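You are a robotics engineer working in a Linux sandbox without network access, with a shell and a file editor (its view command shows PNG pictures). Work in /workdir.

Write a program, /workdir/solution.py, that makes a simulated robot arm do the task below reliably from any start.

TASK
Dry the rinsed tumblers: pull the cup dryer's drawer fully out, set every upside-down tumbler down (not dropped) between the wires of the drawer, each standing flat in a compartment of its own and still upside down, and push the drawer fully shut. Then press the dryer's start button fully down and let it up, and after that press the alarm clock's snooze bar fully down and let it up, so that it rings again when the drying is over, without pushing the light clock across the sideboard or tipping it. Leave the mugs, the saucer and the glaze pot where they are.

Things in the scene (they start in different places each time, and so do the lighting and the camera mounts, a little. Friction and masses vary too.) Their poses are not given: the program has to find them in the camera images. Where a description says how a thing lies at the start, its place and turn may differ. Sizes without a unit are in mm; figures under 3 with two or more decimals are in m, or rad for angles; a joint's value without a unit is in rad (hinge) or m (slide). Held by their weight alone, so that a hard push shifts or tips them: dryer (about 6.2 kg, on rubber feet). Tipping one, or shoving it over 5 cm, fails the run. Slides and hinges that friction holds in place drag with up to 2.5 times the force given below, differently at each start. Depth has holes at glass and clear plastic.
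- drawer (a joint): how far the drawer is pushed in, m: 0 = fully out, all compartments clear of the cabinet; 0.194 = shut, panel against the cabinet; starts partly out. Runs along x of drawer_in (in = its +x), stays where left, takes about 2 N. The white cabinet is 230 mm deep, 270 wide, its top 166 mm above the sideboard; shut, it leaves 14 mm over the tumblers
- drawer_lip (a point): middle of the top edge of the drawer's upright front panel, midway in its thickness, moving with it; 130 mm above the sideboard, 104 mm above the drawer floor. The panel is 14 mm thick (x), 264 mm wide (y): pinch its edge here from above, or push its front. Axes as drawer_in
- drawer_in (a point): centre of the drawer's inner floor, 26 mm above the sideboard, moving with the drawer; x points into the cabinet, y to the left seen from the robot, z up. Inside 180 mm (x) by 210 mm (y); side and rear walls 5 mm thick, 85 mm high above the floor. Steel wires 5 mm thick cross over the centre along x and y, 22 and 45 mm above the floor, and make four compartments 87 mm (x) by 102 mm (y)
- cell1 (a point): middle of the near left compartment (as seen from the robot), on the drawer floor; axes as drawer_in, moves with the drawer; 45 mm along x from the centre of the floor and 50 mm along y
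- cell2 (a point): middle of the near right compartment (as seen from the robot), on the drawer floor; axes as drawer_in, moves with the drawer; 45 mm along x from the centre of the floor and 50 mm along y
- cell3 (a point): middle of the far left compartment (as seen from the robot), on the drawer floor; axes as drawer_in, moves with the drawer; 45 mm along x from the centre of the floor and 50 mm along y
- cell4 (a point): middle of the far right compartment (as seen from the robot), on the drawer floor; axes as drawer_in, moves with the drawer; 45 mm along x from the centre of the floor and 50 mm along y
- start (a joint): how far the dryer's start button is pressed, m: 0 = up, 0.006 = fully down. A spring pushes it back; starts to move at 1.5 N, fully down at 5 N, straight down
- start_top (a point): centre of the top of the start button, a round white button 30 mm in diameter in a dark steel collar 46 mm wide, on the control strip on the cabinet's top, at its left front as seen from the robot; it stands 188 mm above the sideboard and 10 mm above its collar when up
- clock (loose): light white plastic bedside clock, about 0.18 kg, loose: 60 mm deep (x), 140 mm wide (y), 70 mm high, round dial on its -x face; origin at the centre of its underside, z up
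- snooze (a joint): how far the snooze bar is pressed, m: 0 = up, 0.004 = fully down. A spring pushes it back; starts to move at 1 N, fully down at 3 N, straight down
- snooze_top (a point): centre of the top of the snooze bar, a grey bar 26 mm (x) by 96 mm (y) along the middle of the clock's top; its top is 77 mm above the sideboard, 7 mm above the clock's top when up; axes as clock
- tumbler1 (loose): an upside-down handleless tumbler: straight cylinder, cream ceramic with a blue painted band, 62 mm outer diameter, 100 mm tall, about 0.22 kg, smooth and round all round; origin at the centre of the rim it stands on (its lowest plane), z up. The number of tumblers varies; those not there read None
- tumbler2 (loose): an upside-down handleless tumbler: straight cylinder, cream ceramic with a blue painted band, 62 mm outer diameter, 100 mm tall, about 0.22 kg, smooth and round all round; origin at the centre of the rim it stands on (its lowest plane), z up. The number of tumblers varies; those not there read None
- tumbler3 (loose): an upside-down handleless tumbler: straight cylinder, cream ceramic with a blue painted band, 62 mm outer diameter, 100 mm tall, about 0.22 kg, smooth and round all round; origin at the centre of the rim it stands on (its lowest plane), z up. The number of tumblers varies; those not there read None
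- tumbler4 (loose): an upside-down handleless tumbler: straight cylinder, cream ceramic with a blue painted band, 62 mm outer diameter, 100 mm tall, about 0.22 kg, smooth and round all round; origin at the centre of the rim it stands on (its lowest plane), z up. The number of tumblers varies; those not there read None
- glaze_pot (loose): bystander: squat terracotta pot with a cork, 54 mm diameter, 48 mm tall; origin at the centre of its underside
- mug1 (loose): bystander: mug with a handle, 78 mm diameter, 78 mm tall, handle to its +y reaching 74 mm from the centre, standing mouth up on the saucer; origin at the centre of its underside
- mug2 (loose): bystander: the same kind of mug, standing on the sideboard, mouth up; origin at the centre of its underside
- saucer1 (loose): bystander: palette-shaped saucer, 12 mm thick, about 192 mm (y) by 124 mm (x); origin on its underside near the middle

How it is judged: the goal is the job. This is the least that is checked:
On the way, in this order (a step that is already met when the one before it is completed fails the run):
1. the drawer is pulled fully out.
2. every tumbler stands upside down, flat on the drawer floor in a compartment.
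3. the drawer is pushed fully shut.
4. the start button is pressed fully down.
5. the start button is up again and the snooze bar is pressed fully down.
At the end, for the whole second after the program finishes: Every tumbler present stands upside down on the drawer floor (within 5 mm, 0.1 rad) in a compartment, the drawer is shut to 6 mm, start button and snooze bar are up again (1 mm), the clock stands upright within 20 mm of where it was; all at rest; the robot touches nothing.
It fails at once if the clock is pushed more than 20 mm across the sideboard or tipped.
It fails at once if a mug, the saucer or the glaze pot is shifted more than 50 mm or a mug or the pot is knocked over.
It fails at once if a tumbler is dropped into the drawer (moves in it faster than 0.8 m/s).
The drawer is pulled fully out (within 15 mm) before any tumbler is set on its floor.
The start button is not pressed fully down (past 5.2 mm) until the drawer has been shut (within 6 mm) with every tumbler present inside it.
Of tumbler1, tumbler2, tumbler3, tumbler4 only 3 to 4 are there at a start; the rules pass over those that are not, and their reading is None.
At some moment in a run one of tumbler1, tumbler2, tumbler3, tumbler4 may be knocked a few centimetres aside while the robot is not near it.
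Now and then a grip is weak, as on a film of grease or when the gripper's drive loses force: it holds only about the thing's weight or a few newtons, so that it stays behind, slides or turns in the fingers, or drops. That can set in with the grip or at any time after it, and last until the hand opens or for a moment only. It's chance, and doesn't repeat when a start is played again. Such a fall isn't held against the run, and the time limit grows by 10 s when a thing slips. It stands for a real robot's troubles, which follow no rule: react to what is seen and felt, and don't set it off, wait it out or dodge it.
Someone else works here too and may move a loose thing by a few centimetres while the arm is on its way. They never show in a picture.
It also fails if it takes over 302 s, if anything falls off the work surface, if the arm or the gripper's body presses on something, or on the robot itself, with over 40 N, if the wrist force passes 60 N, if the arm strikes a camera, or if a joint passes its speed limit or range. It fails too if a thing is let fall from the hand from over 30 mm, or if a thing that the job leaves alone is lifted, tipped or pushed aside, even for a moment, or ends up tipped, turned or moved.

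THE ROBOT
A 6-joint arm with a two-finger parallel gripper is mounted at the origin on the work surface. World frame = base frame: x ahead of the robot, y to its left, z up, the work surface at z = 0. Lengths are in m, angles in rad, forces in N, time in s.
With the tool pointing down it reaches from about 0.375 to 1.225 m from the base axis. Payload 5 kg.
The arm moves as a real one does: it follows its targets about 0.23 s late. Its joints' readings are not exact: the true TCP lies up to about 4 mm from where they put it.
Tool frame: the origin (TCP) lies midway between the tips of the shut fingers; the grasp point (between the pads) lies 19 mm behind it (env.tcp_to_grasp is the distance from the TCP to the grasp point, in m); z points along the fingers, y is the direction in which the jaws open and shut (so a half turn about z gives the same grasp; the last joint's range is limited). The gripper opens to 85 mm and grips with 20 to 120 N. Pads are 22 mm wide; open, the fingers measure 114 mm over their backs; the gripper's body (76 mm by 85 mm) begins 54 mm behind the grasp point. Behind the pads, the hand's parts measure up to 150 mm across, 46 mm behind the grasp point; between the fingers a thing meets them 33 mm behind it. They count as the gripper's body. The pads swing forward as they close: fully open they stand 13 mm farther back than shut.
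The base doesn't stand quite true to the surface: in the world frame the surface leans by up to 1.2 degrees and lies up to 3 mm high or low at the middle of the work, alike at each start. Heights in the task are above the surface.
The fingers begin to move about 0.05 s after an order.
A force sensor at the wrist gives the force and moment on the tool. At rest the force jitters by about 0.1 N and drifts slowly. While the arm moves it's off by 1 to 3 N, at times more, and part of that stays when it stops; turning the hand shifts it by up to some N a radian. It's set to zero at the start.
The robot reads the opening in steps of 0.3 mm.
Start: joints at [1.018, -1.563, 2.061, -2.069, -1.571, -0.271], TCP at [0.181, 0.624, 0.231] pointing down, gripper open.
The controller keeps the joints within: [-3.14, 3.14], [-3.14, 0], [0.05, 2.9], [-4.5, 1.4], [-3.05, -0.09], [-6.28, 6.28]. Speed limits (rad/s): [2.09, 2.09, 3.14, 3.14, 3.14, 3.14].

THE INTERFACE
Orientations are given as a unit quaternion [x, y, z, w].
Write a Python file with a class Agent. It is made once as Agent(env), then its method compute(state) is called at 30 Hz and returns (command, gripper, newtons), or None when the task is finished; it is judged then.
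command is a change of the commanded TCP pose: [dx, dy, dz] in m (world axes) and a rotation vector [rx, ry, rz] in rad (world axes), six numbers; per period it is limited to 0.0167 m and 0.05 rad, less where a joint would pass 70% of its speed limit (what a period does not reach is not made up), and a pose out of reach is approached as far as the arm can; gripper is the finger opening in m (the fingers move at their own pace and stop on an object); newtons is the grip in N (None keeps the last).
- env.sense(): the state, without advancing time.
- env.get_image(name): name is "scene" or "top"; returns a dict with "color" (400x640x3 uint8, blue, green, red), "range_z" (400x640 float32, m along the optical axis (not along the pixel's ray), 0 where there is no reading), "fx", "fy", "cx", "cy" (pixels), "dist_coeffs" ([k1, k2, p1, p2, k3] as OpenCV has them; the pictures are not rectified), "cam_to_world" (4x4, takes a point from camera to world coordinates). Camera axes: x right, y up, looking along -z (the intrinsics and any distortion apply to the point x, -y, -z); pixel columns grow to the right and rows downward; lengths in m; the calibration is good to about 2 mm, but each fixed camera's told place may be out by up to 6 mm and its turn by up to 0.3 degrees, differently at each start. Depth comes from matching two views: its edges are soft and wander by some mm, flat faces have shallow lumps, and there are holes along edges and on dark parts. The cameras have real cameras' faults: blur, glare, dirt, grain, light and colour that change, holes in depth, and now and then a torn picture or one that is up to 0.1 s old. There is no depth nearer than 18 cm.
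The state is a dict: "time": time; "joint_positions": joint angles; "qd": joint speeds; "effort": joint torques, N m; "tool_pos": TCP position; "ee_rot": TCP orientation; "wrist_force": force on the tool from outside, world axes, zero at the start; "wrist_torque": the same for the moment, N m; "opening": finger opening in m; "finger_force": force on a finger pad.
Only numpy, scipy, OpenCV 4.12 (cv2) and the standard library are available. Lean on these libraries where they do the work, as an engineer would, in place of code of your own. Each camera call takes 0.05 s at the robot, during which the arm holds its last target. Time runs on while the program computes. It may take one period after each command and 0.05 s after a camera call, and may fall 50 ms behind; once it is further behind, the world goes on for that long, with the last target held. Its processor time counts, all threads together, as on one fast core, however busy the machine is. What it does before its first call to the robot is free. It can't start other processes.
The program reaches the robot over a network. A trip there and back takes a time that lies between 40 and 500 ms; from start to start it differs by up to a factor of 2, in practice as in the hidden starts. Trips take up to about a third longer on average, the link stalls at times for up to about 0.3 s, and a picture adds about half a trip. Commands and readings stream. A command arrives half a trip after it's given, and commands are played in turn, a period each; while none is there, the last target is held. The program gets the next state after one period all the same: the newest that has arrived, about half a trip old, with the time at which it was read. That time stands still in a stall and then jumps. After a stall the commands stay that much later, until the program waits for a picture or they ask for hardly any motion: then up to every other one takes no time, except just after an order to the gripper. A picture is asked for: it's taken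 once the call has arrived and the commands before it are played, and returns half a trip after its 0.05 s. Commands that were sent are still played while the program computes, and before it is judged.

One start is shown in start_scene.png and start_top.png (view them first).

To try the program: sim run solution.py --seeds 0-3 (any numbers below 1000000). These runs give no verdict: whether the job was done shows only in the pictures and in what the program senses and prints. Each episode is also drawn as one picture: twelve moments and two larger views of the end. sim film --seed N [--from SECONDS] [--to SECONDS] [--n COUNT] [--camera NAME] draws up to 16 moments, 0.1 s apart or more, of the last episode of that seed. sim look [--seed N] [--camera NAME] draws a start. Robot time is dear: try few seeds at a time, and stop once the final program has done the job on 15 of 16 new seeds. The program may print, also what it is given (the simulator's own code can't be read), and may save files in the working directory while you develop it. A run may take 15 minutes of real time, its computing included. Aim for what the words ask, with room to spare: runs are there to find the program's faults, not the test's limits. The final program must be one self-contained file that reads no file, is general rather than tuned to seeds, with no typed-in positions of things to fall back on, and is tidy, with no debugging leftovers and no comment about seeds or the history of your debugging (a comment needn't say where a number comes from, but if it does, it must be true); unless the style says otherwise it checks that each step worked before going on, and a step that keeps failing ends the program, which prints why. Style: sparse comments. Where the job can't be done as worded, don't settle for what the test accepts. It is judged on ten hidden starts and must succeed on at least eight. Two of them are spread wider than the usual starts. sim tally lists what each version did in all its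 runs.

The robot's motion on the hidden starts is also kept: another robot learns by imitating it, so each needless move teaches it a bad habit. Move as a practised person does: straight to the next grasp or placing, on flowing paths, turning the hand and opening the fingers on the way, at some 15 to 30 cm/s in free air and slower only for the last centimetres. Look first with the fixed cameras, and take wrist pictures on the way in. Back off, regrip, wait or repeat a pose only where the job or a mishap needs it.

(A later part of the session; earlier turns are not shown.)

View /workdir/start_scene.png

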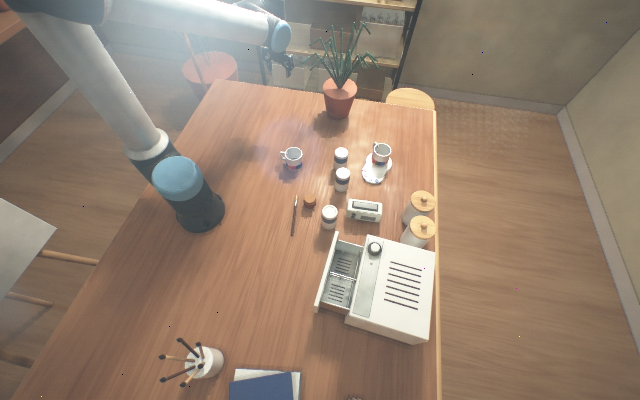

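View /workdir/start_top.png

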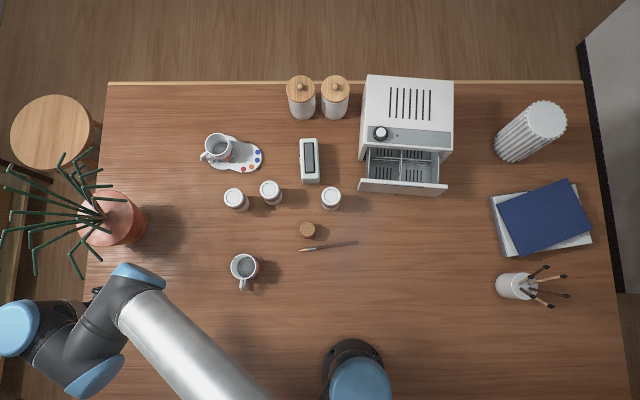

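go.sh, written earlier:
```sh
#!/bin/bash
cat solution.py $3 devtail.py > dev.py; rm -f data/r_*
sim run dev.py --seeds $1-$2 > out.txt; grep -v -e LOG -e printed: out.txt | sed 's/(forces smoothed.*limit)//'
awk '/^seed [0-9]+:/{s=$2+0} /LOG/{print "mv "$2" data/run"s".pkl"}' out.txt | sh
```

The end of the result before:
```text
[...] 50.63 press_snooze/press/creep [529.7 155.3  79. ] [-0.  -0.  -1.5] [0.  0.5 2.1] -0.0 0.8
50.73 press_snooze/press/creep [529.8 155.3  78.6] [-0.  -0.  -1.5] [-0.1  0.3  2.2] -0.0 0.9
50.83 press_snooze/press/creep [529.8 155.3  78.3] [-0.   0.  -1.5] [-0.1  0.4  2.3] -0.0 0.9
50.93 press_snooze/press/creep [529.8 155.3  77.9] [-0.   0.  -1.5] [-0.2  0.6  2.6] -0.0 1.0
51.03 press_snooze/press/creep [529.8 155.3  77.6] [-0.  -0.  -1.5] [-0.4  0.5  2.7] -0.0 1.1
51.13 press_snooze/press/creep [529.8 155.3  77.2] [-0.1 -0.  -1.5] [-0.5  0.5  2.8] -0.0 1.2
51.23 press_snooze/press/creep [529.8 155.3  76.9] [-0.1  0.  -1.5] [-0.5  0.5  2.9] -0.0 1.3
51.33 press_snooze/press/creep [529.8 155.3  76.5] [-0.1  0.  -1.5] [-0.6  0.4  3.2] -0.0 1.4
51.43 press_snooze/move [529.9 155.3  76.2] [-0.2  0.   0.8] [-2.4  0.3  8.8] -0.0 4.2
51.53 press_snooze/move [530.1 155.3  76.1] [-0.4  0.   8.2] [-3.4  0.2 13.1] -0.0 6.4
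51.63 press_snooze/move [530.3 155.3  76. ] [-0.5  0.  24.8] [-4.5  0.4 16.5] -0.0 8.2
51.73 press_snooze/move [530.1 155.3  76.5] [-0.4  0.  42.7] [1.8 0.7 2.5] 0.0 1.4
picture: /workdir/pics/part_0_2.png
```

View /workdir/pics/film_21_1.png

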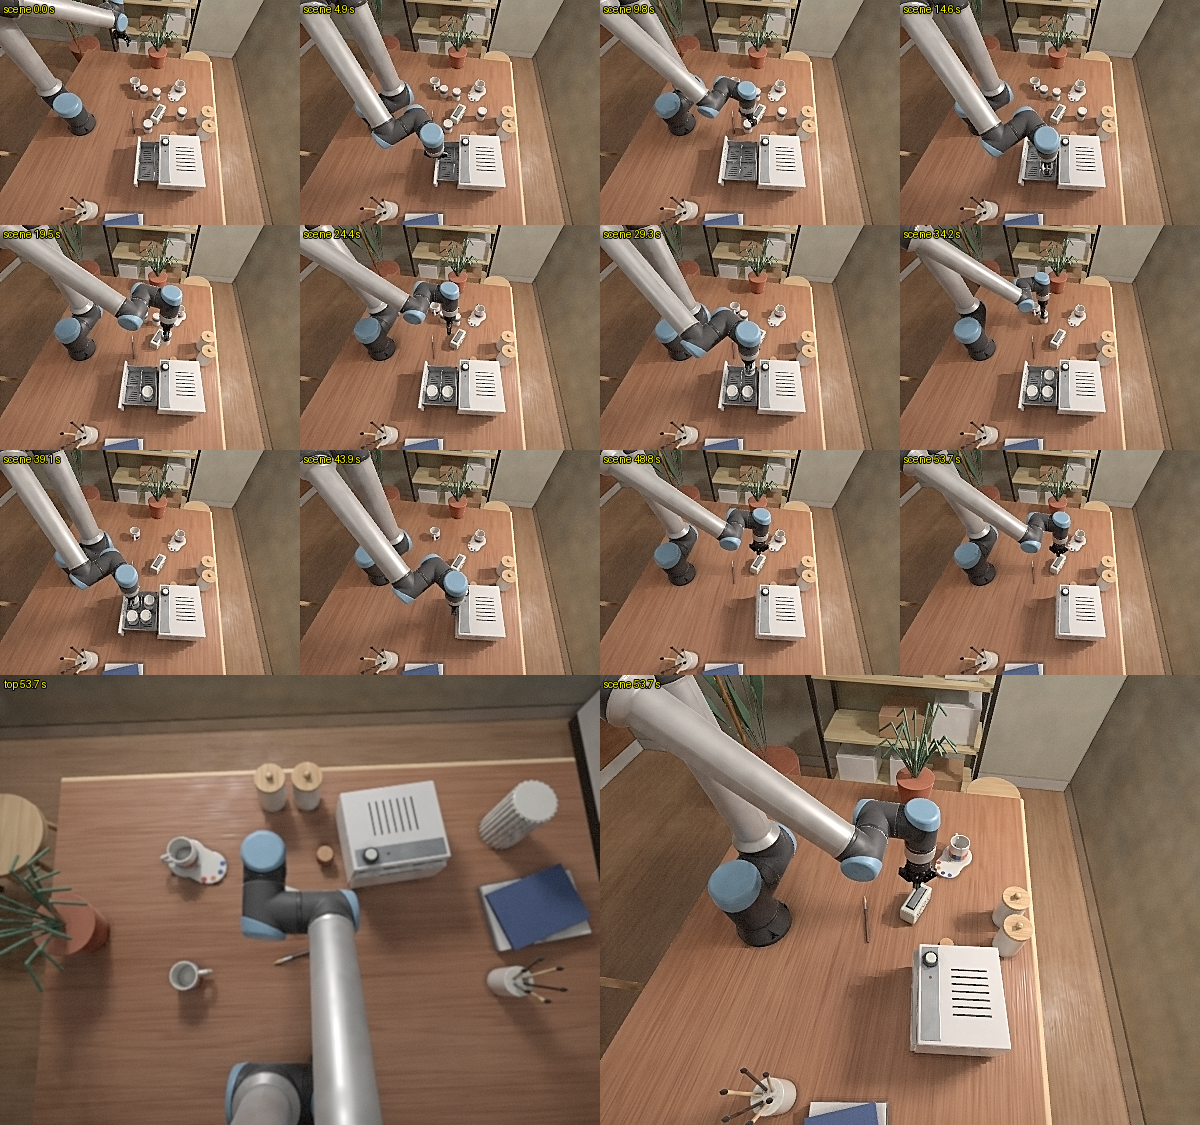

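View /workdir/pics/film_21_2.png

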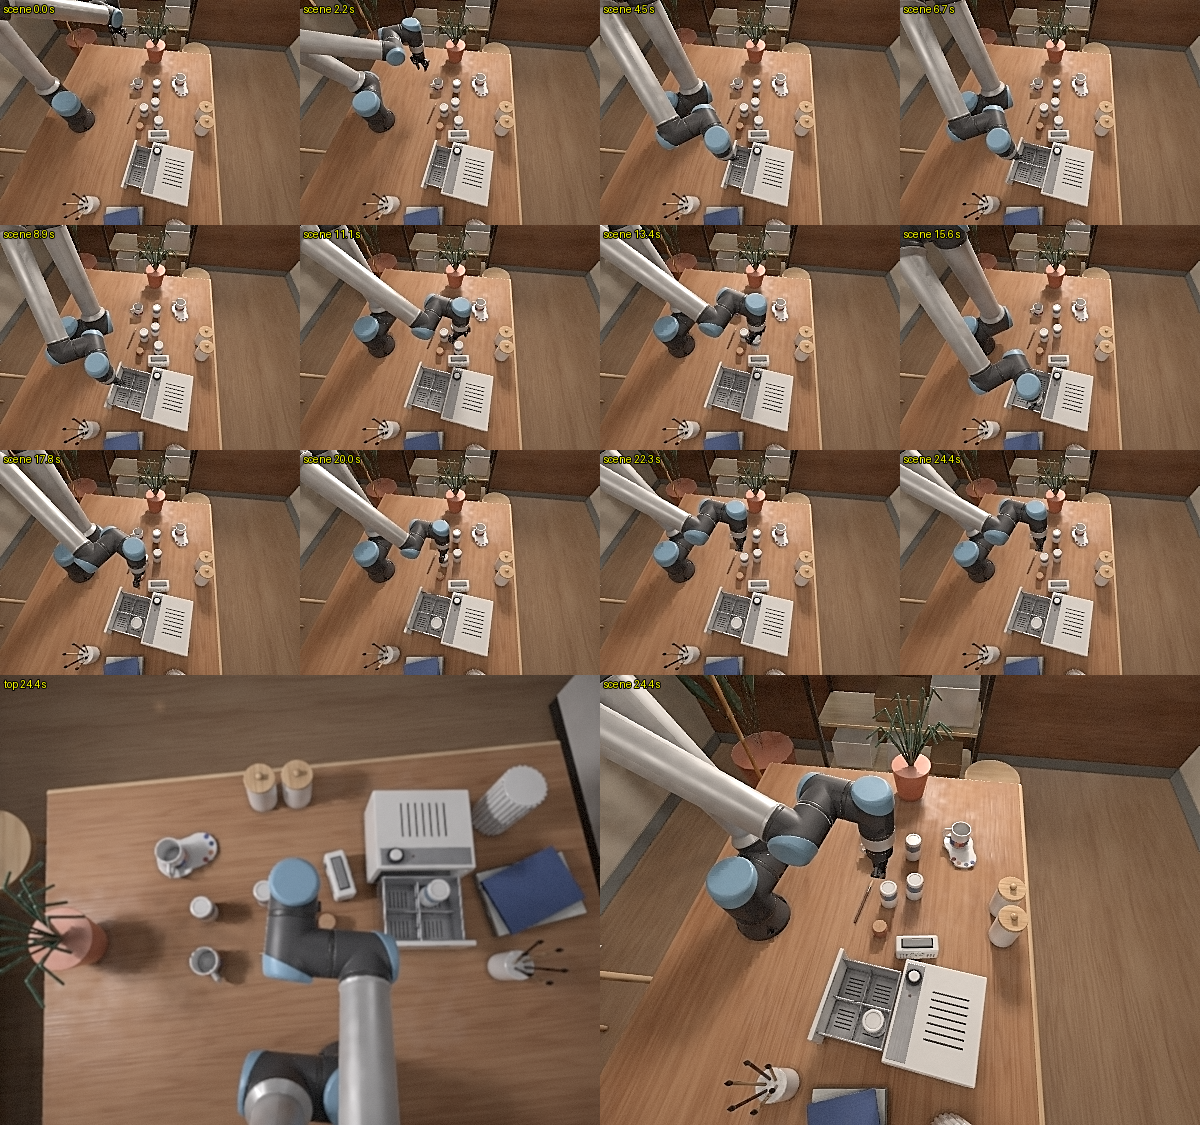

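```bash
cd /workdir; python3 - <<'E'
s=open('solution.py').read()
s=s.replace("for y in (-0.047, 0.047) for x","for y in (-0.048, 0.050) for x")
s=s.replace("GRIP_Z, HOVER_Z, CARRY_Z = 0.064, 0.165, 0.220","""# Heights of the TCP.
GRIP_Z, PUSH_Z, LOOK_Z, TRAVEL_Z, CARRY_Z = 0.064, 0.113, 0.150, 0.175, 0.220""")
s=s.replace("FAST, NEAR, CREEP = 0.28, 0.10, 0.007","FAST, NEAR = 0.28, 0.10").replace("felt, speed=CREEP):","speed, felt):").replace("OPEN = 0.085","OPEN, PAD = 0.085, 0.022\nTRIES = 4")
s=s.replace("""    @property
    def jaw""",'''    def correct(self, offset):
        """The hand has turned out to be `offset` away from where its readings put it."""
        self.origin = self.origin - self.lean.apply(offset)
        self.position, self.target = self.position + offset, self.target + offset

    @property
    def jaw''')
s=s.replace("""# ---------------------------------------------------------------- moving
""",'''def obstacles(camera, tumblers):
    """Points on everything that stands about, but for the arm and the given tumblers."""
    points = camera.points[(camera.height > 0.04) & ~camera.hidden(0.2)]
    for xy in tumblers:
        points = points[distance(points[:, :2], xy) > RADIUS + 0.012]
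    return points


# ---------------------------------------------------------------- moving
''')
s=s[:s.index("    def run(self):")]+'''    def run(self):
        self.survey()
        yield from self.open_drawer()
        yield from self.load_drawer()
        yield from self.shut_drawer()
        yield from self.press_start()
        yield from self.press_snooze()
        print("Done:", self.count, "tumblers are drying and the clock is snoozed.")

    def find(self, what, finder, cameras):
        for _ in range(TRIES):
            found = finder(cameras)
            if found is not None:
                return found
            for camera in cameras:
                camera.look()
        raise Failure(f"cannot find {what}")

    def survey(self):
        def all_tumblers(cameras):
            found = find_tumblers(cameras)
            return found if len(found) in (3, 4) else None

        both = self.top, self.scene = [Camera(self.env, name) for name in ("top", "scene")]
        seen = [self.find("the dryer", lambda c: find_dryer(*c), [camera]) for camera in both]
        dryer = self.dryer = Dryer(np.mean([d.centre for d in seen], 0),
                                   np.mean([d.yaw for d in seen]))
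        for camera, own in zip(both, seen):
            camera.register(own, dryer)
        self.button = self.find("the start button", lambda c: find_button(c, dryer), both)
        self.lip = self.find("the drawer", lambda c: find_lip(c, dryer), both)
        self.clock = self.find("the clock", find_clock, both)
        self.loose = self.find("three or four tumblers", all_tumblers, both)
        self.count, self.filled, self.y_errors = len(self.loose), [], {}

        # The surface's height is known better beforehand than the cameras can measure it.
        plane = (self.top.plane + self.scene.plane) / 2
        plane[2] -= 0.7 * plane @ at((dryer.centre + np.mean(self.loose, 0)) / 2, 1)
        self.arm = Arm(self.env.sense(), plane)

    def open_drawer(self):
        arm, dryer = self.arm, self.dryer
        rise = []
        for _ in range(TRIES):
            lip = dryer.place([self.lip, 0])
            yield from arm.move([*rise, at(lip, 0.19), at(lip, LIP_Z - 0.024)],
                                [0.03] * len(rise) + [(0.08, 0.045)],
                                hand(nearest_half_turn(dryer.yaw, arm.jaw)), (0, 0.1),
                                ending=[(0.03, NEAR)], fingers=(0.05, 0.045))
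            yield from arm.wait(0.1)
            rest = arm.force
            out = (yield from arm.grip(PANEL)) and (yield from self.pull(rest))
            miss = LIP_OUT - dryer.local(arm.position[:2])[0]
            print('stop', out, round(miss, 4))  # dev
            arm.width = OPEN
            yield from arm.ease_off(-dryer.inward)
            if out and abs(miss) < 0.012:
                arm.correct(miss * dryer.inward)
                return
            self.lip = self.find("the drawer", lambda c: find_lip(c, dryer),
                                 [self.top.look(), self.scene.look()])
            rise = [at(arm.target, 0.19)]
        raise Failure("the drawer does not come fully out")

    def pull(self, rest):
        arm, dryer = self.arm, self.dryer

        def slipped():
            return abs(arm.opening - PANEL) > 0.005

        def resisted(newtons):
            return (arm.force - rest) @ dryer.inward > newtons

        cut = yield from arm.move([at(dryer.place([LIP_OUT + 0.005, 0]), arm.target[2])],
                                  speed=0.18, ending=[(0.004, 0.025)],
                                  stop=lambda: slipped() or resisted(25))
        felt = cut or (yield from arm.creep(-dryer.inward, 0.018, 0.008, lambda: slipped()
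                                            or (arm.arrived(0.01) and resisted(10))))
        return felt and not slipped()

    def load_drawer(self):
        yield from self.update_loose()
        for _ in range(self.count + 2 * TRIES):
            cell = next(c for c in CELLS[-self.count:] + CELLS if c not in self.filled)
            xy = self.loose.pop(np.argmin(distance(self.loose, self.arm.target[:2])))
            if not ((yield from self.pick(xy)) and (yield from self.put(cell))):
                print("A tumbler slipped or was missed.")
                yield from self.find_lost()
            else:
                self.filled.append(cell)
                yield from self.update_loose()
            if not self.loose and (yield from self.check_load()):
                return
        raise Failure("the tumblers do not get into the drawer")

    def update_loose(self):
        """Look again while the fingers open at the drawer, where the arm hides little."""
        found = find_tumblers([self.top.look()])
        if len(found) != len(self.loose):
            print('second look', len(found))  # dev
            found = find_tumblers([self.top, self.scene.look()])
        if len(found) != len(self.loose):
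            yield from self.take_stock()
            return
        self.loose, self.clutter = found, obstacles(self.top, found)
        self.clock = find_clock([self.top]) or self.clock

    def find_lost(self):
        arm = self.arm
        arm.width = 0.072
        yield from arm.move([at(arm.target, max(arm.target[2] + 0.002, TRAVEL_Z))])
        yield from arm.wait(0.2)
        xy, fit, _ = self.track_tumbler(self.picked, 0.04)
        print('lost', xy - self.picked, fit)  # dev
        if fit > 0.45:
            self.loose.append(xy)
        else:
            yield from self.take_stock()

    def in_drawer(self, cameras):
        """The compartments in which a tumbler stands, with its place in the dryer frame."""
        grid = window(self.dryer.place([TRAY, 0]), 0.14)
        found = [self.dryer.local(xy) for xy in find_tumblers(cameras, FLOOR_Z, grid, 0.45)]
        return {cell: xy for cell in CELLS for xy in found if distance(xy, cell) < 0.035}

    def take_stock(self):
        """Get out of the cameras' way and account for every tumbler."""
        arm = self.arm
        aside = self.dryer.place([LIP_OUT, -0.1])
        yield from arm.move([at(arm.target, CARRY_Z), at(aside, CARRY_Z)], [0.04],
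                            fingers=(0.06, OPEN))
        for _ in range(TRIES):
            both = [self.top.look(), self.scene.look()]
            self.loose, self.filled = find_tumblers(both), list(self.in_drawer(both))
            self.clutter = obstacles(self.top, self.loose)
            print('stock', self.loose, self.filled)  # dev
            if self.count <= len(self.loose) + len(self.filled) <= len(CELLS):
                self.count = len(self.loose) + len(self.filled)
                return
        raise Failure("a tumbler no longer stands on the sideboard or in a compartment")

    def route(self, goal):
        """The way across to a place, round the cabinet's front corner if that is in between."""
        start = self.arm.target[:2]
        a, b = sorted((self.dryer.local(start), self.dryer.local(goal)), key=lambda p: p[1])
        x, y = FRONT - 0.062, SIDE + 0.05
        if a[1] < SIDE < b[1] and np.interp(y, [a[1], b[1]], [a[0], b[0]]) > x + 0.01:
            return [start, self.dryer.place([x, y + 0.02]), goal]
        return [start, goal]

    def free_jaw(self, xy, tip_z, finger_reach, then):
        """The least turn of the hand, now and on to `then`, that leaves it room at xy."""
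        rims = [at(p + RADIUS * heading(a), HEIGHT) for p in self.loose
                for a in np.arange(0, 2 * np.pi, 0.15)]
        points = np.vstack([self.clutter, *rims])
        points = points[(distance(points[:, :2], xy) < 0.12) & (points[:, 2] > tip_z)]
        half = np.where(points[:, 2:] > 0.112, (0.075, 0.04), (finger_reach, 0.013))

        def cost(jaw):
            gap = box_distance((points[:, :2] - xy) @ axes(jaw).T, half).min(initial=0.018)
            return (jaw - self.arm.jaw) ** 2 + (nearest_half_turn(then, jaw) - jaw) ** 2 - 600 * gap

        return min(self.arm.jaw + np.radians(np.arange(-90, 91, 6)), key=cost)

    def track_tumbler(self, xy, reach):
        return track(self.scene.look(), xy, tumbler_model(xy, self.scene), reach, self.loose)

    def pick(self, xy):
        arm = self.arm
        across = self.dryer.yaw + np.pi / 2
        way = self.route(xy)
        jaw = self.free_jaw(xy, 0, 0.058, across)
        yield from arm.move([*(at(p, TRAVEL_Z) for p in way), at(xy, LOOK_Z)],
                            [(0.04, 0.06)] + [0.08] * (len(way) - 1), hand(jaw), (0.055, 0.01),
                            fingers=(0.055 * (arm.target[2] < LOOK_Z), OPEN))
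        now, fit, old_fit = self.track_tumbler(xy, 0.075)
        print('hover', xy, round(np.degrees(jaw)), now - xy, '%.2f %.2f' % (fit, old_fit))  # dev
        self.picked = xy
        if fit < 0.3:
            return False
        if distance(now, xy) > 0.008 and fit > old_fit + 0.08:
            self.picked = xy = now
            jaw = self.free_jaw(xy, 0, 0.058, across)
        self.learn_y_error()
        arm.width = OPEN
        yield from arm.move([at(xy, 0.125), at(xy, GRIP_Z - 0.002)], [0.02], hand(jaw), (0, 0.05),
                            ending=[(0.03, NEAR)])
        yield from arm.wait(0.13)
        return (yield from arm.grip(2 * RADIUS))

    def learn_y_error(self):
        """The jaws centre a tumbler, so where the first one stands shows where the hand was."""
        if self.aligned or not self.filled:
            return
        cell = self.filled[-1]
        seen = self.in_drawer([self.scene]).get(cell)
        print('yerr', None if seen is None else seen - cell)  # dev
        if seen is not None and abs(seen[1] - cell[1]) < 0.011:
            self.arm.correct(0.75 * (seen[1] - cell[1]) * np.cross(UP, self.dryer.inward))
            self.aligned = True

    def put(self, cell):
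        arm = self.arm
        xy = self.dryer.place(cell)
        way = self.route(xy)
        lost = yield from arm.move(
            [*(at(p, CARRY_Z) for p in way), at(xy, FLOOR_Z + GRIP_Z + 0.003)],
            [(0.045, 0.06)] + [0.08] * (len(way) - 2) + [(0.05, 0.03)],
            hand(nearest_half_turn(self.dryer.yaw + np.pi / 2, arm.jaw)), (0.05, 0.13),
            ending=[(0.04, NEAR), (0.004, 0.03)], stop=lambda: arm.opening < 2 * RADIUS - 0.008)
        if lost:
            return False
        rest = arm.force
        down = yield from arm.creep(-UP, 0.008, 0.015, lambda: (arm.force - rest)[2] > 3.5)
        print('down', down, round(arm.position[2] - FLOOR_Z - GRIP_Z, 4))  # dev
        arm.width = 0.071
        yield from arm.ease_off(-UP)
        return True

    def check_load(self):
        """Go in front of the drawer and see from there that every tumbler stands in it."""
        arm, dryer = self.arm, self.dryer
        front = dryer.place([LIP_OUT - 0.03, 0])
        yield from arm.move([at(arm.target, 0.165), at(front, 0.165), at(front, PUSH_Z)],
                            [0.03, 0.025], hand(nearest_half_turn(dryer.yaw + np.pi / 2, arm.jaw)),
                            (0, 0.04), fingers=(0.06, 0.0))
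        seen = self.in_drawer([self.scene.look()])
        print('cells', [((v - k) * 1e3).round() for k, v in seen.items()])  # dev
        if len(seen) != self.count:
            seen = self.in_drawer([self.scene.look(), self.top.look()])
        if len(seen) == self.count:
            return True
        yield from self.take_stock()
        if not self.loose:
            raise Failure("cannot confirm that the tumblers stand in the drawer")
        return False

    def shut_drawer(self):
        arm, dryer = self.arm, self.dryer
        shut = FRONT - PANEL - PAD / 2
        rest = arm.force

        def resisted(newtons):
            return (rest - arm.force) @ dryer.inward > newtons

        felt = yield from arm.move([at(dryer.place([shut - 0.002, 0]), PUSH_Z)], speed=0.16,
                                   ending=[(0.004, 0.025)], stop=lambda: resisted(22))
        if not felt:
            rest = arm.force
            felt = yield from arm.creep(dryer.inward, 0.012, 0.0045,
                                        lambda: arm.arrived(0.004) and resisted(5))
        gap = shut - dryer.local(arm.position[:2])[0]
        print('shut', felt, round(gap, 4))  # dev
        yield from arm.ease_off(dryer.inward)
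        if not felt or gap > 0.005:
            raise Failure("the drawer does not shut")

    def press(self, name, top, travel, spring):
        """Press until the force rises well past the spring's, at the button's end stop."""
        arm = self.arm
        rest = arm.force
        felt = yield from arm.creep(-UP, travel + 0.011, 0.007,
                                    lambda: (arm.force - rest)[2] > spring + 4.5)
        miss = top - travel - arm.position[2]
        print('press', felt, round(miss, 4))  # dev
        yield from arm.ease_off(-UP)
        if not felt or abs(miss) > 0.009:
            raise Failure(f"{name} does not go down to its stop")
        arm.correct(miss * UP)

    def press_start(self):
        arm = self.arm
        back = arm.target - 0.015 * self.dryer.inward
        yield from arm.move([at(back, 0.224), at(self.button, 0.224),
                             at(self.button, BUTTON_Z + 0.002)],
                            [0.03, (0.03, 0.022)], ending=[(0.005, 0.03)])
        yield from self.press("the start button", BUTTON_Z, 0.006, 5)

    def press_snooze(self):
        arm = self.arm
        xy, angle = self.clock
        jaw = self.free_jaw(xy, 0.09, 0.02, arm.jaw)
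        yield from arm.move([at(arm.target, 0.218), at(xy, 0.205), at(xy, LOOK_Z)], [0.02, 0.04],
                            hand(jaw), (0.03, 0.02))
        now, fit, old_fit = track(self.scene.look(), xy, clock_model(angle), 0.06)
        print('clock', xy, round(np.degrees(jaw)), now - xy, '%.2f %.2f' % (fit, old_fit))  # dev
        if distance(now, xy) > 0.008 and fit > old_fit + 0.12:
            xy = now
        yield from arm.move([at(xy, 0.12), at(xy, SNOOZE_Z + 0.002)], [0.02],
                            ending=[(0.005, 0.03)])
        yield from self.press("the snooze bar", SNOOZE_Z, 0.004, 3)
        yield from arm.move([at(xy, 0.13)])
        yield from arm.wait(1, lambda: arm.arrived(0.005))
'''
s=s.replace("self.count, self.filled, self.y_errors = len(self.loose), [], {}","self.count, self.filled, self.aligned = len(self.loose), [], False")
s=s.replace("model, reach=0.075):","model, reach, others=()):").replace("""    score[gone > reach] = -1
""","""    score[gone > reach] = -1
    for other in others:
        score[distance(grid, other) < RADIUS] = -1
""")
s=s.replace("before, after = np.minimum(turn, 0.4 * s[-1])","before, after = np.multiply(turn, min(1, 0.8 * s[-1] / (sum(turn) + 1e-9)))")
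open('solution.py','w').write(s)
E
./go.sh 2 9 | grep -v drawn
```

```text
seed 2: ran (58.3 s, 0.08 s of it while the program computed)
  peaks : {'wrist_N': 39.78, 'joint_speed': 0.49}; upsets: ['tumbler1 was moved 19 mm at 11.4 s', 'tumbler4 knocked at 48.1 s']
    stop True 0.0027
    hover [0.562 0.042] 36 [ 0.002 -0.004] 0.66 0.66
    down True 0.0015
    hover [0.448 0.124] 84 [0.002 0.002] 0.57 0.57
    yerr [0.0059 0.0015]
    down True 0.0023
    hover [0.54 0.18] 84 [-0.002 -0.004] 0.55 0.55
    down True 0.0013
    hover [0.508 0.36 ] 120 [ 0.002 -0.002] 0.56 0.56
    down True 0.0016
    cells [array([10.,  2.]), array([6., 0.]), array([2., 2.]), array([2., 3.])]
    shut True -0.0001
    press True -0.002
    clock [ 0.5755 -0.0475] 30 [-0.0035 -0.0065] 0.75 0.71
    press True 0.001
    Done: 4 tumblers are drying and the clock is snoozed.
seed 3: ran (46.88 s, 0.08 s of it while the program computed)
  peaks : {'wrist_N': 30.24, 'joint_speed': 0.44}; upsets: ['tumbler1 was moved 25 mm at 2.5 s', 'tumbler4 knocked at 38.0 s']
    stop True 0.0003
    hover [0.482 0.118] -47 [0.    0.002] 0.56 0.56
    down True -0.0008
    hover [0.49 0.24] -89 [-0.002  0.002] 0.64 0.64
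    yerr [0.0026 0.0001]
    down True -0.001
    hover [0.366 0.338] -71 [0.    0.002] 0.59 0.59
    down True -0.0012
    cells [array([1., 0.]), array([1., 0.]), array([5., 0.])]
    shut True -0.0004
    press True -0.0012
    clock [0.5705 0.0116] -89 [ 0.0035 -0.0056] 0.67 0.63
    press True 0.0001
    Done: 3 tumblers are drying and the clock is snoozed.
seed 4: ran (53.69 s, 0.07 s of it while the program computed)
  peaks : {'wrist_N': 31.18, 'joint_speed': 0.4}
    stop True -0.0056
    hover [0.376 0.27 ] -54 [0.002 0.002] 0.64 0.64
    A tumbler slipped or was missed.
    lost [ 0.002 -0.004] 0.7442701
    hover [0.378 0.266] -74 [0.    0.002] 0.62 0.62
    down True 0.001
    hover [0.586 0.25 ] -96 [ 0.    -0.006] 0.59 0.58
    yerr [0.0003 0.0023]
    down True 0.0003
    hover [0.442 0.462] -30 [ 0.006 -0.004] 0.60 0.60
    down True 0.0002
    cells [array([4., 1.]), array([ 3., -2.]), array([ 5., -3.])]
    shut True -0.0004
    press True -0.0012
    clock [0.7139 0.0107] -96 [-0.0059 -0.0067] 0.51 0.49
    press True 0.0004
    Done: 3 tumblers are drying and the clock is snoozed.
seed 5: ran (42.43 s, 0.09 s of it while the program computed)
  peaks : {'wrist_N': 27.43, 'joint_speed': 0.58}
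    stop True -0.0024
    hover [ 0.44  -0.006] -45 [ 0.    -0.002] 0.51 0.51
    down True 0.0006
    hover [0.668 0.186] -87 [ 0.    -0.002] 0.49 0.49
    yerr [ 0.0008 -0.0026]
    down True -0.0007
    hover [0.38  0.298] -69 [0.002 0.   ] 0.51 0.51
    down True 0.0006
    hover [0.494 0.436] -87 [ 0.    -0.004] 0.71 0.71
    down True -0.0007
    cells [array([ 3., -2.]), array([2., 3.]), array([4., 2.]), array([-0.,  1.])]
    shut True 0.1906
    Stopped: the drawer does not shut
seed 6: ran (38.34 s, 0.06 s of it while the program computed)
  peaks : {'wrist_N': 31.63, 'joint_speed': 0.45}; upsets: ['tumbler1 knocked at 17.8 s']
    stop True -0.001
    hover [0.53  0.124] -50 [0.    0.004] 0.62 0.62
    down True -0.0008
    hover [0.608 0.318] -50 [0.002 0.   ] 0.74 0.74
    yerr [0.0023 0.0014]
    down True -0.0013
    hover [0.496 0.436] -74 [0.004 0.006] 0.59 0.58
    down True -0.0018
    cells [array([ 6., -1.]), array([6., 2.]), array([8., 2.])]
    shut True 0.1913
    Stopped: the drawer does not shut
seed 7: ran (52.01 s, 0.07 s of it while the program computed)
  peaks : {'wrist_N': 31.06, 'joint_speed': 0.47}; upsets: ['tumbler2 knocked at 31.0 s']
    stop True -0.003
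    hover [0.43 0.09] 38 [ 0.004 -0.002] 0.64 0.64
    down True 0.0006
    hover [0.47  0.228] 86 [-0.002 -0.002] 0.61 0.61
    yerr [ 0.0029 -0.    ]
    down True 0.0001
    hover [0.616 0.24 ] 86 [-0.002 -0.002] 0.55 0.55
    down True -0.0001
    hover [0.546 0.304] 86 [0.002 0.002] 0.59 0.59
    down True 0.0073
    cells [array([5., 0.]), array([7., 0.]), array([ -7., -14.]), array([4., 0.])]
    shut True -0.0003
    press True -0.0004
    clock [0.6883 0.0081] 14 [-0.0043 -0.0041] 0.75 0.75
    press True 0.0004
    Done: 4 tumblers are drying and the clock is snoozed.
seed 8: ran (58.61 s, 0.06 s of it while the program computed)
  peaks : {'wrist_N': 30.48, 'joint_speed': 0.4}; upsets: ['tumbler1 was moved 16 mm at 10.0 s', 'tumbler4 knocked at 14.0 s']
    stop True 0.0014
    hover [ 0.442 -0.032] 22 [0.008 0.012] 0.65 0.15
    down True 0.0006
    hover [0.392 0.178] 94 [ 0.002 -0.004] 0.60 0.60
    yerr [ 0.0022 -0.0033]
    down True -0.0004
    hover [0.63  0.278] 118 [ 0.002 -0.002] 0.65 0.65
    down True 0.0028
    hover [0.534 0.412] 94 [ 0.004 -0.004] 0.51 0.50
    down True -0.0011
    cells [array([ 2., -3.]), array([ 2., -1.]), array([3., 1.]), array([ 3., -1.])]
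    shut True -0.0005
    press True -0.0
    clock [0.5629 0.0593] 94 [ 0.0051 -0.0053] 0.74 0.71
    press True 0.0003
    Done: 4 tumblers are drying and the clock is snoozed.
seed 9: ran (61.36 s, 0.06 s of it while the program computed)
  peaks : {'wrist_N': 33.97, 'joint_speed': 0.51}; upsets: ['tumbler1 was moved 22 mm at 25.8 s', 'tumbler4 knocked at 36.3 s']
    stop True 0.0002
    hover [0.536 0.048] -44 [0.004 0.004] 0.53 0.52
    down True 0.0061
    hover [0.49  0.158] -86 [0.002 0.002] 0.55 0.55
    yerr [0.0026 0.0047]
    down True 0.0011
    hover [0.664 0.264] -86 [-0.014 -0.01 ] 0.65 0.18
    A tumbler slipped or was missed.
    lost [ 0.002 -0.002] 0.6891638
    hover [0.652 0.252] -86 [-0.002 -0.002] 0.72 0.72
    down True 0.0007
    hover [0.472 0.474] -80 [0.002 0.   ] 0.64 0.64
    down True 0.0009
    cells [array([5., 5.]), array([-9., 18.]), array([1., 1.]), array([5., 1.])]
    shut True 0.0
    press True 0.0001
    clock [0.7112 0.1072] -86 [ 0.0008 -0.0052] 0.75 0.73
    press True 0.0009
    Done: 4 tumblers are drying and the clock is snoozed.
8 run
```

```bash
cd /workdir; cat > pk.py <<'E'
from u import *
import sys,itertools
for s in range(int(sys.argv[1]),int(sys.argv[2])+1):
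  L=run(s);o=[]
  for big,g in itertools.groupby(L,lambda r:np.linalg.norm(r['wrist_force'])>9):
    if big:
      r=max(g,key=lambda r:np.linalg.norm(r['wrist_force']));f=np.linalg.norm(r['wrist_force'])
      if f>float(sys.argv[3]):o.append('%s@%.1f z%d:%d'%((r['ph'].replace('load_drawer/','').split('/')[0]),r['time'],r['pos'][2]*1e3,f))
  w=[r for r in L if 'put/move' in r['ph'] and r['pos'][2]>.066 and r['opening']>.055 and r['finger_force']<24]
  print(s,*o,'| weak',len(w),[(round(r['time'],2),int(r['pos'][2]*1e3),round(r['finger_force'])) for r in w[::max(1,len(w)//5)]])
E
python3 pk.py 2 9 9; python3 lg.py 5 41.3 43 1; python3 lg.py 9 10 14.5 4
```

```text
2 pick@8.2 z108:24 put@12.2 z63:27 pick@15.9 z91:10 put@20.3 z64:32 pick@24.3 z92:9 pick@33.0 z91:10 check_load@42.5 z91:12 press_start@47.9 z113:29 press_snooze@51.5 z181:32 press_snooze@56.1 z72:21 | weak 0 []
3 open_drawer@5.0 z107:12 pick@7.2 z108:21 pick@15.2 z88:10 put@19.5 z63:30 pick@23.7 z88:14 put@28.1 z63:29 check_load@32.6 z88:9 press_start@37.3 z113:23 press_snooze@40.7 z181:27 press_snooze@44.8 z72:20 | weak 0 []
4 open_drawer@5.6 z108:15 pick@7.0 z108:15 put@14.8 z63:30 pick@19.4 z90:13 pick@28.4 z90:15 put@33.4 z63:27 check_load@38.6 z90:13 press_start@43.6 z113:24 press_snooze@47.1 z181:25 press_snooze@51.6 z72:19 | weak 4 [(11.85, 78, 21), (11.89, 84, 12), (11.93, 90, 9), (11.95, 95, 0)]
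5 open_drawer@4.8 z108:21 pick@6.7 z108:16 put@9.6 z63:33 pick@13.0 z90:12 pick@21.2 z89:10 put@25.5 z63:27 pick@29.6 z90:12 check_load@38.8 z89:13 shut_drawer@40.9 z113:25 | weak 0 []
6 open_drawer@5.1 z108:14 pick@7.7 z108:14 put@11.4 z63:27 pick@15.6 z89:12 put@20.4 z63:26 pick@24.9 z88:11 check_load@34.5 z88:12 shut_drawer@36.7 z113:25 | weak 0 []
7 pick@6.5 z108:18 put@9.7 z63:29 pick@13.5 z90:12 put@17.6 z63:28 pick@21.7 z89:13 put@25.8 z63:29 pick@29.7 z89:11 put@33.6 z63:29 check_load@37.1 z96:29 shut_drawer@39.2 z113:9 press_start@41.7 z112:25 press_snooze@45.7 z181:29 press_snooze@49.9 z72:17 | weak 2 [(35.55, 220, 18), (35.58, 220, 16)]
8 open_drawer@5.6 z108:12 open_drawer@5.8 z108:9 pick@8.4 z108:14 put@12.3 z64:32 pick@15.8 z90:11 pick@24.5 z89:9 put@37.9 z63:27 press_start@48.0 z113:21 press_snooze@51.9 z181:27 press_snooze@56.3 z72:21 | weak 0 []
9 open_drawer@5.2 z108:19 pick@7.9 z108:19 pick@14.6 z95:20 pick@22.9 z90:11 pick@35.2 z90:12 check_load@45.1 z90:10 shut_drawer@47.5 z113:10 press_start@50.2 z113:23 press_snooze@54.2 z181:27 press_snooze@59.2 z72:19 | weak 10 [(13.57, 214, 21), (27.94, 68, 4), (27.98, 71, 3), (28.07, 82, 2), (28.13, 94, 0)]
10.14 load_drawer/pick/move [535.2  44.3 153. ] [ 0.8  3.7 -7.6] [-0.6 -0.2 -0.3] 84.9 0.0
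10.28 load_drawer/pick/move [535.7  46.9 150.9] [  0.3   1.1 -25.4] [-0.4 -0.7 -0.1] 84.9 0.0
10.42 load_drawer/pick/move [536.   47.7 149.6] [  0.    0.3 -51.1] [-0.2 -0.9  0.2] 84.9 0.0
10.55 load_drawer/pick/move [536.3  47.8 143. ] [ -0.3   0.2 -59.2] [-0.5 -0.6  1.1] 84.9 0.0
10.66 load_drawer/pick/move [536.5  47.8 129.5] [ -0.5   0.2 -59. ] [ 0.  -1.  -0.3] 84.9 0.0
10.79 load_drawer/pick/move [536.4  47.9 108.5] [ -0.4   0.1 -46.3] [-0.8 -1.  -0.8] 84.9 0.0
10.94 load_drawer/pick/wait [536.3  47.9  89.2] [ -0.3   0.1 -27.2] [ 0.  -1.2 -0.3] 84.9 0.0
11.08 load_drawer/pick/grip [536.2  47.9  74.4] [ -0.2   0.1 -10.3] [-0.8 -0.2 -0.3] 84.9 0.0
11.21 load_drawer/pick/grip/wait [536.   48.   66.7] [ 0.   0.  -2.6] [-0.4 -0.7 -0.8] 84.9 0.0
11.33 load_drawer/pick/grip/wait [535.9  48.   63.8] [0.1 0.  0.3] [-0.3 -0.7 -0.3] 73.9 0.0
11.48 load_drawer/put/move [536.2  47.9  64. ] [-0.2  0.1  2.1] [ 0.2 -0.8  1. ] 61.4 27.8
11.62 load_drawer/put/move [536.  48.  64.] [-0.   0.  18.1] [-0.2 -0.8 -0.9] 61.4 27.7
11.72 load_drawer/put/move [535.9  48.   64. ] [ 0.1  0.  49.8] [-0.4 -0.7 -2.7] 61.4 27.7
11.88 load_drawer/put/move [535.6  48.1  67.8] [ 0.4 -0.1 83.5] [-0.7 -0.9 -3.2] 61.4 27.8
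12.01 load_drawer/put/move [535.7  48.   81.9] [  0.6  -1.3 105.5] [-0.3 -1.2 -3.2] 61.4 27.8
12.15 load_drawer/put/move [536.4  47.9 110.4] [  4.1 -17.4 100.4] [-1.1  0.2 -4.2] 61.4 27.8
12.28 load_drawer/put/move [537.   47.6 144.1] [ 12.  -50.4  75.7] [ 0.1 -0.6 -2.3] 61.4 27.8
12.42 load_drawer/put/move [538.2  43.7 177. ] [ 20.1 -82.7  43. ] [-1.5  1.2 -1.7] 61.4 27.8
12.55 load_drawer/put/move [542.1  28.2 201.1] [  25.5 -103.4   18.9] [-1.1  0.2 -1.1] 61.4 27.8
12.68 load_drawer/put/move [548.6   2.8 212.9] [  28.2 -114.1    7.1] [-0.6  0.4 -2. ] 61.4 27.8
12.82 load_drawer/put/move [557.6 -32.2 217.8] [  28.6 -115.3    2.2] [-0.5 -0.8 -3.1] 61.4 27.8
12.94 load_drawer/put/move [566.1 -65.  219.2] [  29.4 -118.6    0.8] [-1.3 -1.4 -2.5] 61.4 27.8
13.08 load_drawer/put/move [ 575.8 -103.1  219.7] [  28.9 -116.7    0.2] [-1.7  0.1 -2.5] 61.4 27.8
13.22 load_drawer/put/move [ 585.1 -139.2  219.9] [  27.8 -112.5   -8. ] [-1.9 -2.  -1.9] 61.4 27.8
13.34 load_drawer/put/move [ 593.7 -173.   220. ] [ 22.  -89.8 -29. ] [-1.2 -2.  -2.8] 61.4 27.8
13.47 load_drawer/put/move [ 602.9 -208.9  219. ] [ 12.8 -53.9 -61.4] [-2.  -0.6 -2. ] 61.4 27.3
13.61 load_drawer/put/move [ 610.4 -238.7  211.3] [  5.3 -24.2 -76.8] [-0.6 -2.1 -1.1] 61.4 18.5
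13.75 load_drawer/put/move [ 614.4 -255.1  190.8] [  1.4  -7.7 -69.8] [-0.7 -1.5 -1.9] 61.1 35.4
13.86 load_drawer/put/move [ 615.4 -259.9  168.8] [  0.4  -2.9 -61.1] [-1.2 -1.5 -2.7] 61.1 35.4
14.01 load_drawer/put/move [ 615.6 -262.   142.9] [  0.1  -0.8 -45.8] [-1.9 -1.1 -2.8] 61.1 35.4
14.15 load_drawer/put/move [ 615.7 -262.6  125.2] [  0.   -0.2 -31.7] [-1.5 -1.  -2.4] 61.1 35.4
14.28 load_drawer/put/creep [ 615.7 -262.7  111.8] [  0.1  -0.1 -18.8] [-1.5 -0.9 -3. ] 61.1 35.4
14.41 load_drawer/put/creep [ 615.6 -262.7  101.4] [ 0.2 -0.1 -8.4] [-0.9 -1.3 -2.9] 61.1 35.4
```

```bash
cd /workdir; python3 - <<'E'
from u import *
for s,t,p in((2,11.4,(.54,.18)),(3,2.5,(.366,.338)),(8,10.0,(.442,-.032)),(9,25.8,(.664,.264))):
    L=run(s);r=min(L,key=lambda r:abs(r['time']-t));print(s,r['ph'],r['pos']-[*p,0],[round(q['time'],1) for q in L if q['ims'] and abs(q['time']-t)<2])
s=open('solution.py').read()
s=s.replace("ending=[(0.04, NEAR), (0.004","ending=[(0.04, NEAR), (-0.004").replace("ending=[(","limits=[(-").replace("ending=()","limits=()")
s=s.replace("""        ending: (length, speed) limits for the last stretch. fingers: (length run, opening).""","""        limits: (length, speed) for the first stretch, or the last if the length is negative.
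        fingers: (length run, opening to order there).""")
s=s.replace("""in ending:
            v = np.where(s >= s[-1] - length, np""","""in limits:
            v = np.where(s <= length if length > 0 else s >= s[-1] + length, np""")
s=s.replace("""limits=[(-0.004, 0.025)], stop=lambda: resisted(22))""","""limits=[(0.013, 0.05), (-0.004, 0.025)],
                                   stop=lambda: resisted(22))""")
s=s.replace("""        self.force = self.lean.apply(np.array(state["wrist_force"]), inverse=True)
""","""        self.force = self.lean.apply(np.array(state["wrist_force"]), inverse=True)
        self.time = state["time"]
""")
s=s.replace("""    def arrived(""",'''    def lasting(self, condition, seconds=0.12):
        """A test that passes over the short knock of a first touch."""
        since = None

        def test():
            nonlocal since
            since = (since or self.time) if condition() else None
            return since is not None and self.time - since > seconds
        return test

    def arrived(''')
s=s.replace("stop=lambda: resisted(22))","stop=arm.lasting(lambda: resisted(18)))").replace("stop=lambda: slipped() or resisted(25))","stop=arm.lasting(lambda: slipped() or resisted(20)))")
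s=s.replace("for x in (0.046, -0.046)]","for x in (0.045, -0.047)]")
open('solution.py','w').write(s)
E
./go.sh 10 19 | grep -v -e drawn -e 'down True -\?0.00[012]' -e 'press True -\?0.00[012]'; python3 pk.py 10 19 33
```

```text
2 load_drawer/pick/move [ 0.0224 -0.1381  0.1355] [10.4]
3 open_drawer/move [-0.0664 -0.1509  0.2117] []
8 load_drawer/pick/move [-0.0062 -0.052   0.1724] [8.4, 10.0]
9 load_drawer/pick/move [-0.0151 -0.0621  0.1739] [25.8]
seed 10: ran (45.13 s, 0.07 s of it while the program computed)
  peaks : {'wrist_N': 27.3, 'joint_speed': 0.36}; upsets: ['tumbler2 knocked at 14.6 s']
    stop True 0.0011
    hover [0.546 0.096] 43 [ 0.002 -0.004] 0.71 0.71
    hover [0.414 0.218] 85 [ 0.002 -0.004] 0.58 0.58
    yerr [0.0056 0.001 ]
    hover [0.63  0.272] 85 [ 0.004 -0.002] 0.58 0.58
    cells [array([5., 3.]), array([ 4., -1.]), array([3., 1.])]
    shut True -0.0005
    clock [0.6167 0.0139] 85 [-0.0007 -0.0079] 0.76 0.69
    Done: 3 tumblers are drying and the clock is snoozed.
seed 11: ran (54.89 s, 0.08 s of it while the program computed)
  peaks : {'wrist_N': 30.35, 'joint_speed': 0.47}; upsets: ['tumbler3 knocked at 20.9 s']
    stop True -0.0057
    hover [0.522 0.012] -54 [-0.002  0.   ] 0.46 0.46
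    hover [0.412 0.134] -96 [0.    0.004] 0.58 0.58
    yerr [0.0035 0.0001]
    down True 0.0
    hover [0.546 0.264] -96 [-0.004  0.   ] 0.66 0.66
    hover [0.504 0.45 ] -42 [0.    0.008] 0.62 0.58
    cells [array([5., 0.]), array([5., 0.]), array([ 3., -1.]), array([ 8., -1.])]
    shut True -0.0007
    clock [ 0.6458 -0.0065] -96 [ 0.0022 -0.0055] 0.52 0.52
    Done: 4 tumblers are drying and the clock is snoozed.
seed 12: ran (63.02 s, 0.08 s of it while the program computed)
  peaks : {'wrist_N': 32.85, 'joint_speed': 0.39}; upsets: ['tumbler2 knocked at 13.6 s']
    stop True 0.0013
    hover [0.44  0.106] 37 [ 0.006 -0.004] 0.61 0.55
    hover [0.594 0.204] 85 [ 0.002 -0.004] 0.53 0.53
    yerr [0.0049 0.0006]
    hover [0.4   0.312] 85 [ 0.004 -0.002] 0.60 0.60
    A tumbler slipped or was missed.
    lost [ 0.002 -0.002] 0.65327567
    hover [0.402 0.31 ] 85 [0. 0.] 0.59 0.59
    hover [0.442 0.462] 85 [ 0.004 -0.004] 0.73 0.71
    cells [array([5., 1.]), array([5., 1.]), array([-1.,  2.]), array([3., 1.])]
    shut True -0.0006
    clock [0.7135 0.0022] 85 [-0.0015 -0.0082] 0.55 0.53
    Done: 4 tumblers are drying and the clock is snoozed.
seed 13: ran (47.95 s, 0.07 s of it while the program computed)
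  peaks : {'wrist_N': 31.32, 'joint_speed': 0.39}; upsets: ['tumbler1 was moved 32 mm at 18.7 s', 'tumbler1 knocked at 43.5 s']
    stop True 0.0003
    hover [0.656 0.184] -51 [ 0.    -0.006] 0.66 0.66
    hover [0.414 0.252] -93 [0.002 0.002] 0.65 0.65
    yerr [-0.002   0.0001]
    hover [0.414 0.486] -33 [0.002 0.002] 0.60 0.60
    cells [array([-2.,  2.]), array([5., 2.]), array([2., 3.])]
    shut True -0.0006
    clock [0.7029 0.0179] -93 [-0.0009 -0.0039] 0.66 0.66
    Done: 3 tumblers are drying and the clock is snoozed.
seed 14: ran (47.41 s, 0.05 s of it while the program computed)
  peaks : {'wrist_N': 32.84, 'joint_speed': 0.44}; upsets: ['tumbler4 knocked at 42.7 s']
    stop True -0.0008
    hover [0.48 0.16] -43 [0.002 0.004] 0.65 0.65
    hover [0.56  0.208] -85 [ 0.004 -0.004] 0.58 0.58
    yerr [-0.0015  0.0076]
    hover [0.54  0.372] -85 [ 0.002 -0.002] 0.59 0.59
    cells [array([1., 7.]), array([5., 3.]), array([5., 1.])]
    shut True -0.0003
    clock [0.5462 0.0463] -85 [ 0.0038 -0.0063] 0.76 0.72
    Done: 3 tumblers are drying and the clock is snoozed.
seed 15: ran (46.05 s, 0.06 s of it while the program computed)
  peaks : {'wrist_N': 31.49, 'joint_speed': 0.43}; upsets: ['tumbler3 knocked at 36.8 s']
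    stop True -0.0015
    hover [0.444 0.228] -54 [0.002 0.   ] 0.62 0.62
    hover [0.572 0.214] -84 [-0.002 -0.002] 0.60 0.60
    yerr [0.0033 0.0009]
    hover [0.522 0.342] -96 [ 0.004 -0.002] 0.67 0.67
    cells [array([3., 1.]), array([1., 1.]), array([4., 2.])]
    shut True -0.0007
    clock [0.5597 0.0829] -96 [ 0.0003 -0.0109] 0.76 0.66
    Done: 3 tumblers are drying and the clock is snoozed.
seed 16: ran (61.41 s, 0.09 s of it while the program computed)
  peaks : {'wrist_N': 35.59, 'joint_speed': 0.4}; upsets: ['tumbler1 was moved 20 mm at 18.6 s']
    stop True -0.002
    hover [0.568 0.034] 46 [-0.002  0.   ] 0.69 0.69
    hover [0.608 0.28 ] 94 [0. 0.] 0.58 0.58
    yerr [-0.0003 -0.0012]
    hover [0.352 0.368] 88 [-0.002 -0.002] 0.68 0.68
    hover [0.462 0.374] 112 [0. 0.] 0.62 0.62
    cells [array([ 4., -1.]), array([2., 1.]), array([-0.,  1.]), array([-0.,  1.])]
    shut True -0.0002
    clock [0.6705 0.1188] 88 [-0.0025 -0.0068] 0.70 0.69
    Done: 4 tumblers are drying and the clock is snoozed.
seed 17: ran (45.88 s, 0.09 s of it while the program computed)
  peaks : {'wrist_N': 29.57, 'joint_speed': 0.37}; upsets: ['tumbler3 knocked at 36.0 s']
    stop True -0.0021
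    hover [0.51  0.058] 46 [0.    0.002] 0.62 0.62
    hover [0.452 0.2  ] 88 [0.    0.004] 0.39 0.39
    yerr [0.0066 0.0042]
    hover [0.642 0.3  ] 118 [-0.002  0.002] 0.60 0.60
    cells [array([9., 4.]), array([4., 3.]), array([-0.,  2.])]
    shut True -0.0004
    clock [0.6281 0.1554] 88 [ 0.0019 -0.0094] 0.74 0.70
    Done: 3 tumblers are drying and the clock is snoozed.
seed 18: ran (61.22 s, 0.07 s of it while the program computed)
  peaks : {'wrist_N': 37.9, 'joint_speed': 0.51}; upsets: ['tumbler2 knocked at 7.0 s', 'tumbler1 was moved 35 mm at 12.0 s']
    stop True 0.0013
    hover [0.438 0.042] -54 [0. 0.] 0.50 0.50
    hover [0.496 0.264] -42 [0.002 0.002] 0.68 0.68
    yerr [0.0007 0.0038]
    hover [0.514 0.33 ] -48 [-0.002  0.004] 0.71 0.71
    hover [0.606 0.366] -60 [-0.002  0.004] 0.71 0.71
    cells [array([1., 4.]), array([5., 1.]), array([1., 0.]), array([1., 1.])]
    shut True -0.0003
    clock [0.664 0.158] -96 [-0.004 -0.008] 0.70 0.66
    Done: 4 tumblers are drying and the clock is snoozed.
seed 19: stopped at 18.08 s: the force at the wrist passed 60 N (18.08 s, 0.07 s of it while the program computed)
  peaks : {'wrist_N': 75.67, 'joint_speed': 0.48}; upsets: ['tumbler4 knocked at 15.6 s']
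    stop True -0.0016
    second look 2
    hover [0.5   0.016] 24 [-0.002  0.   ] 0.62 0.62
    hover [0.37 0.23] 84 [-0.006  0.008] 0.65 0.52
    yerr [-0.0141 -0.0104]
10 run
10 | weak 0 []
11 | weak 0 []
12 | weak 8 [(29.72, 67, 18), (29.74, 68, 17), (29.77, 71, 15), (29.8, 74, 14), (29.85, 80, 11), (29.88, 84, 9), (29.9, 89, 9), (29.93, 94, 12)]
13 | weak 0 []
14 | weak 0 []
15 put@10.9 z63:34 | weak 0 []
16 | weak 0 []
17 | weak 0 []
18 | weak 0 []
19 | weak 0 []
```

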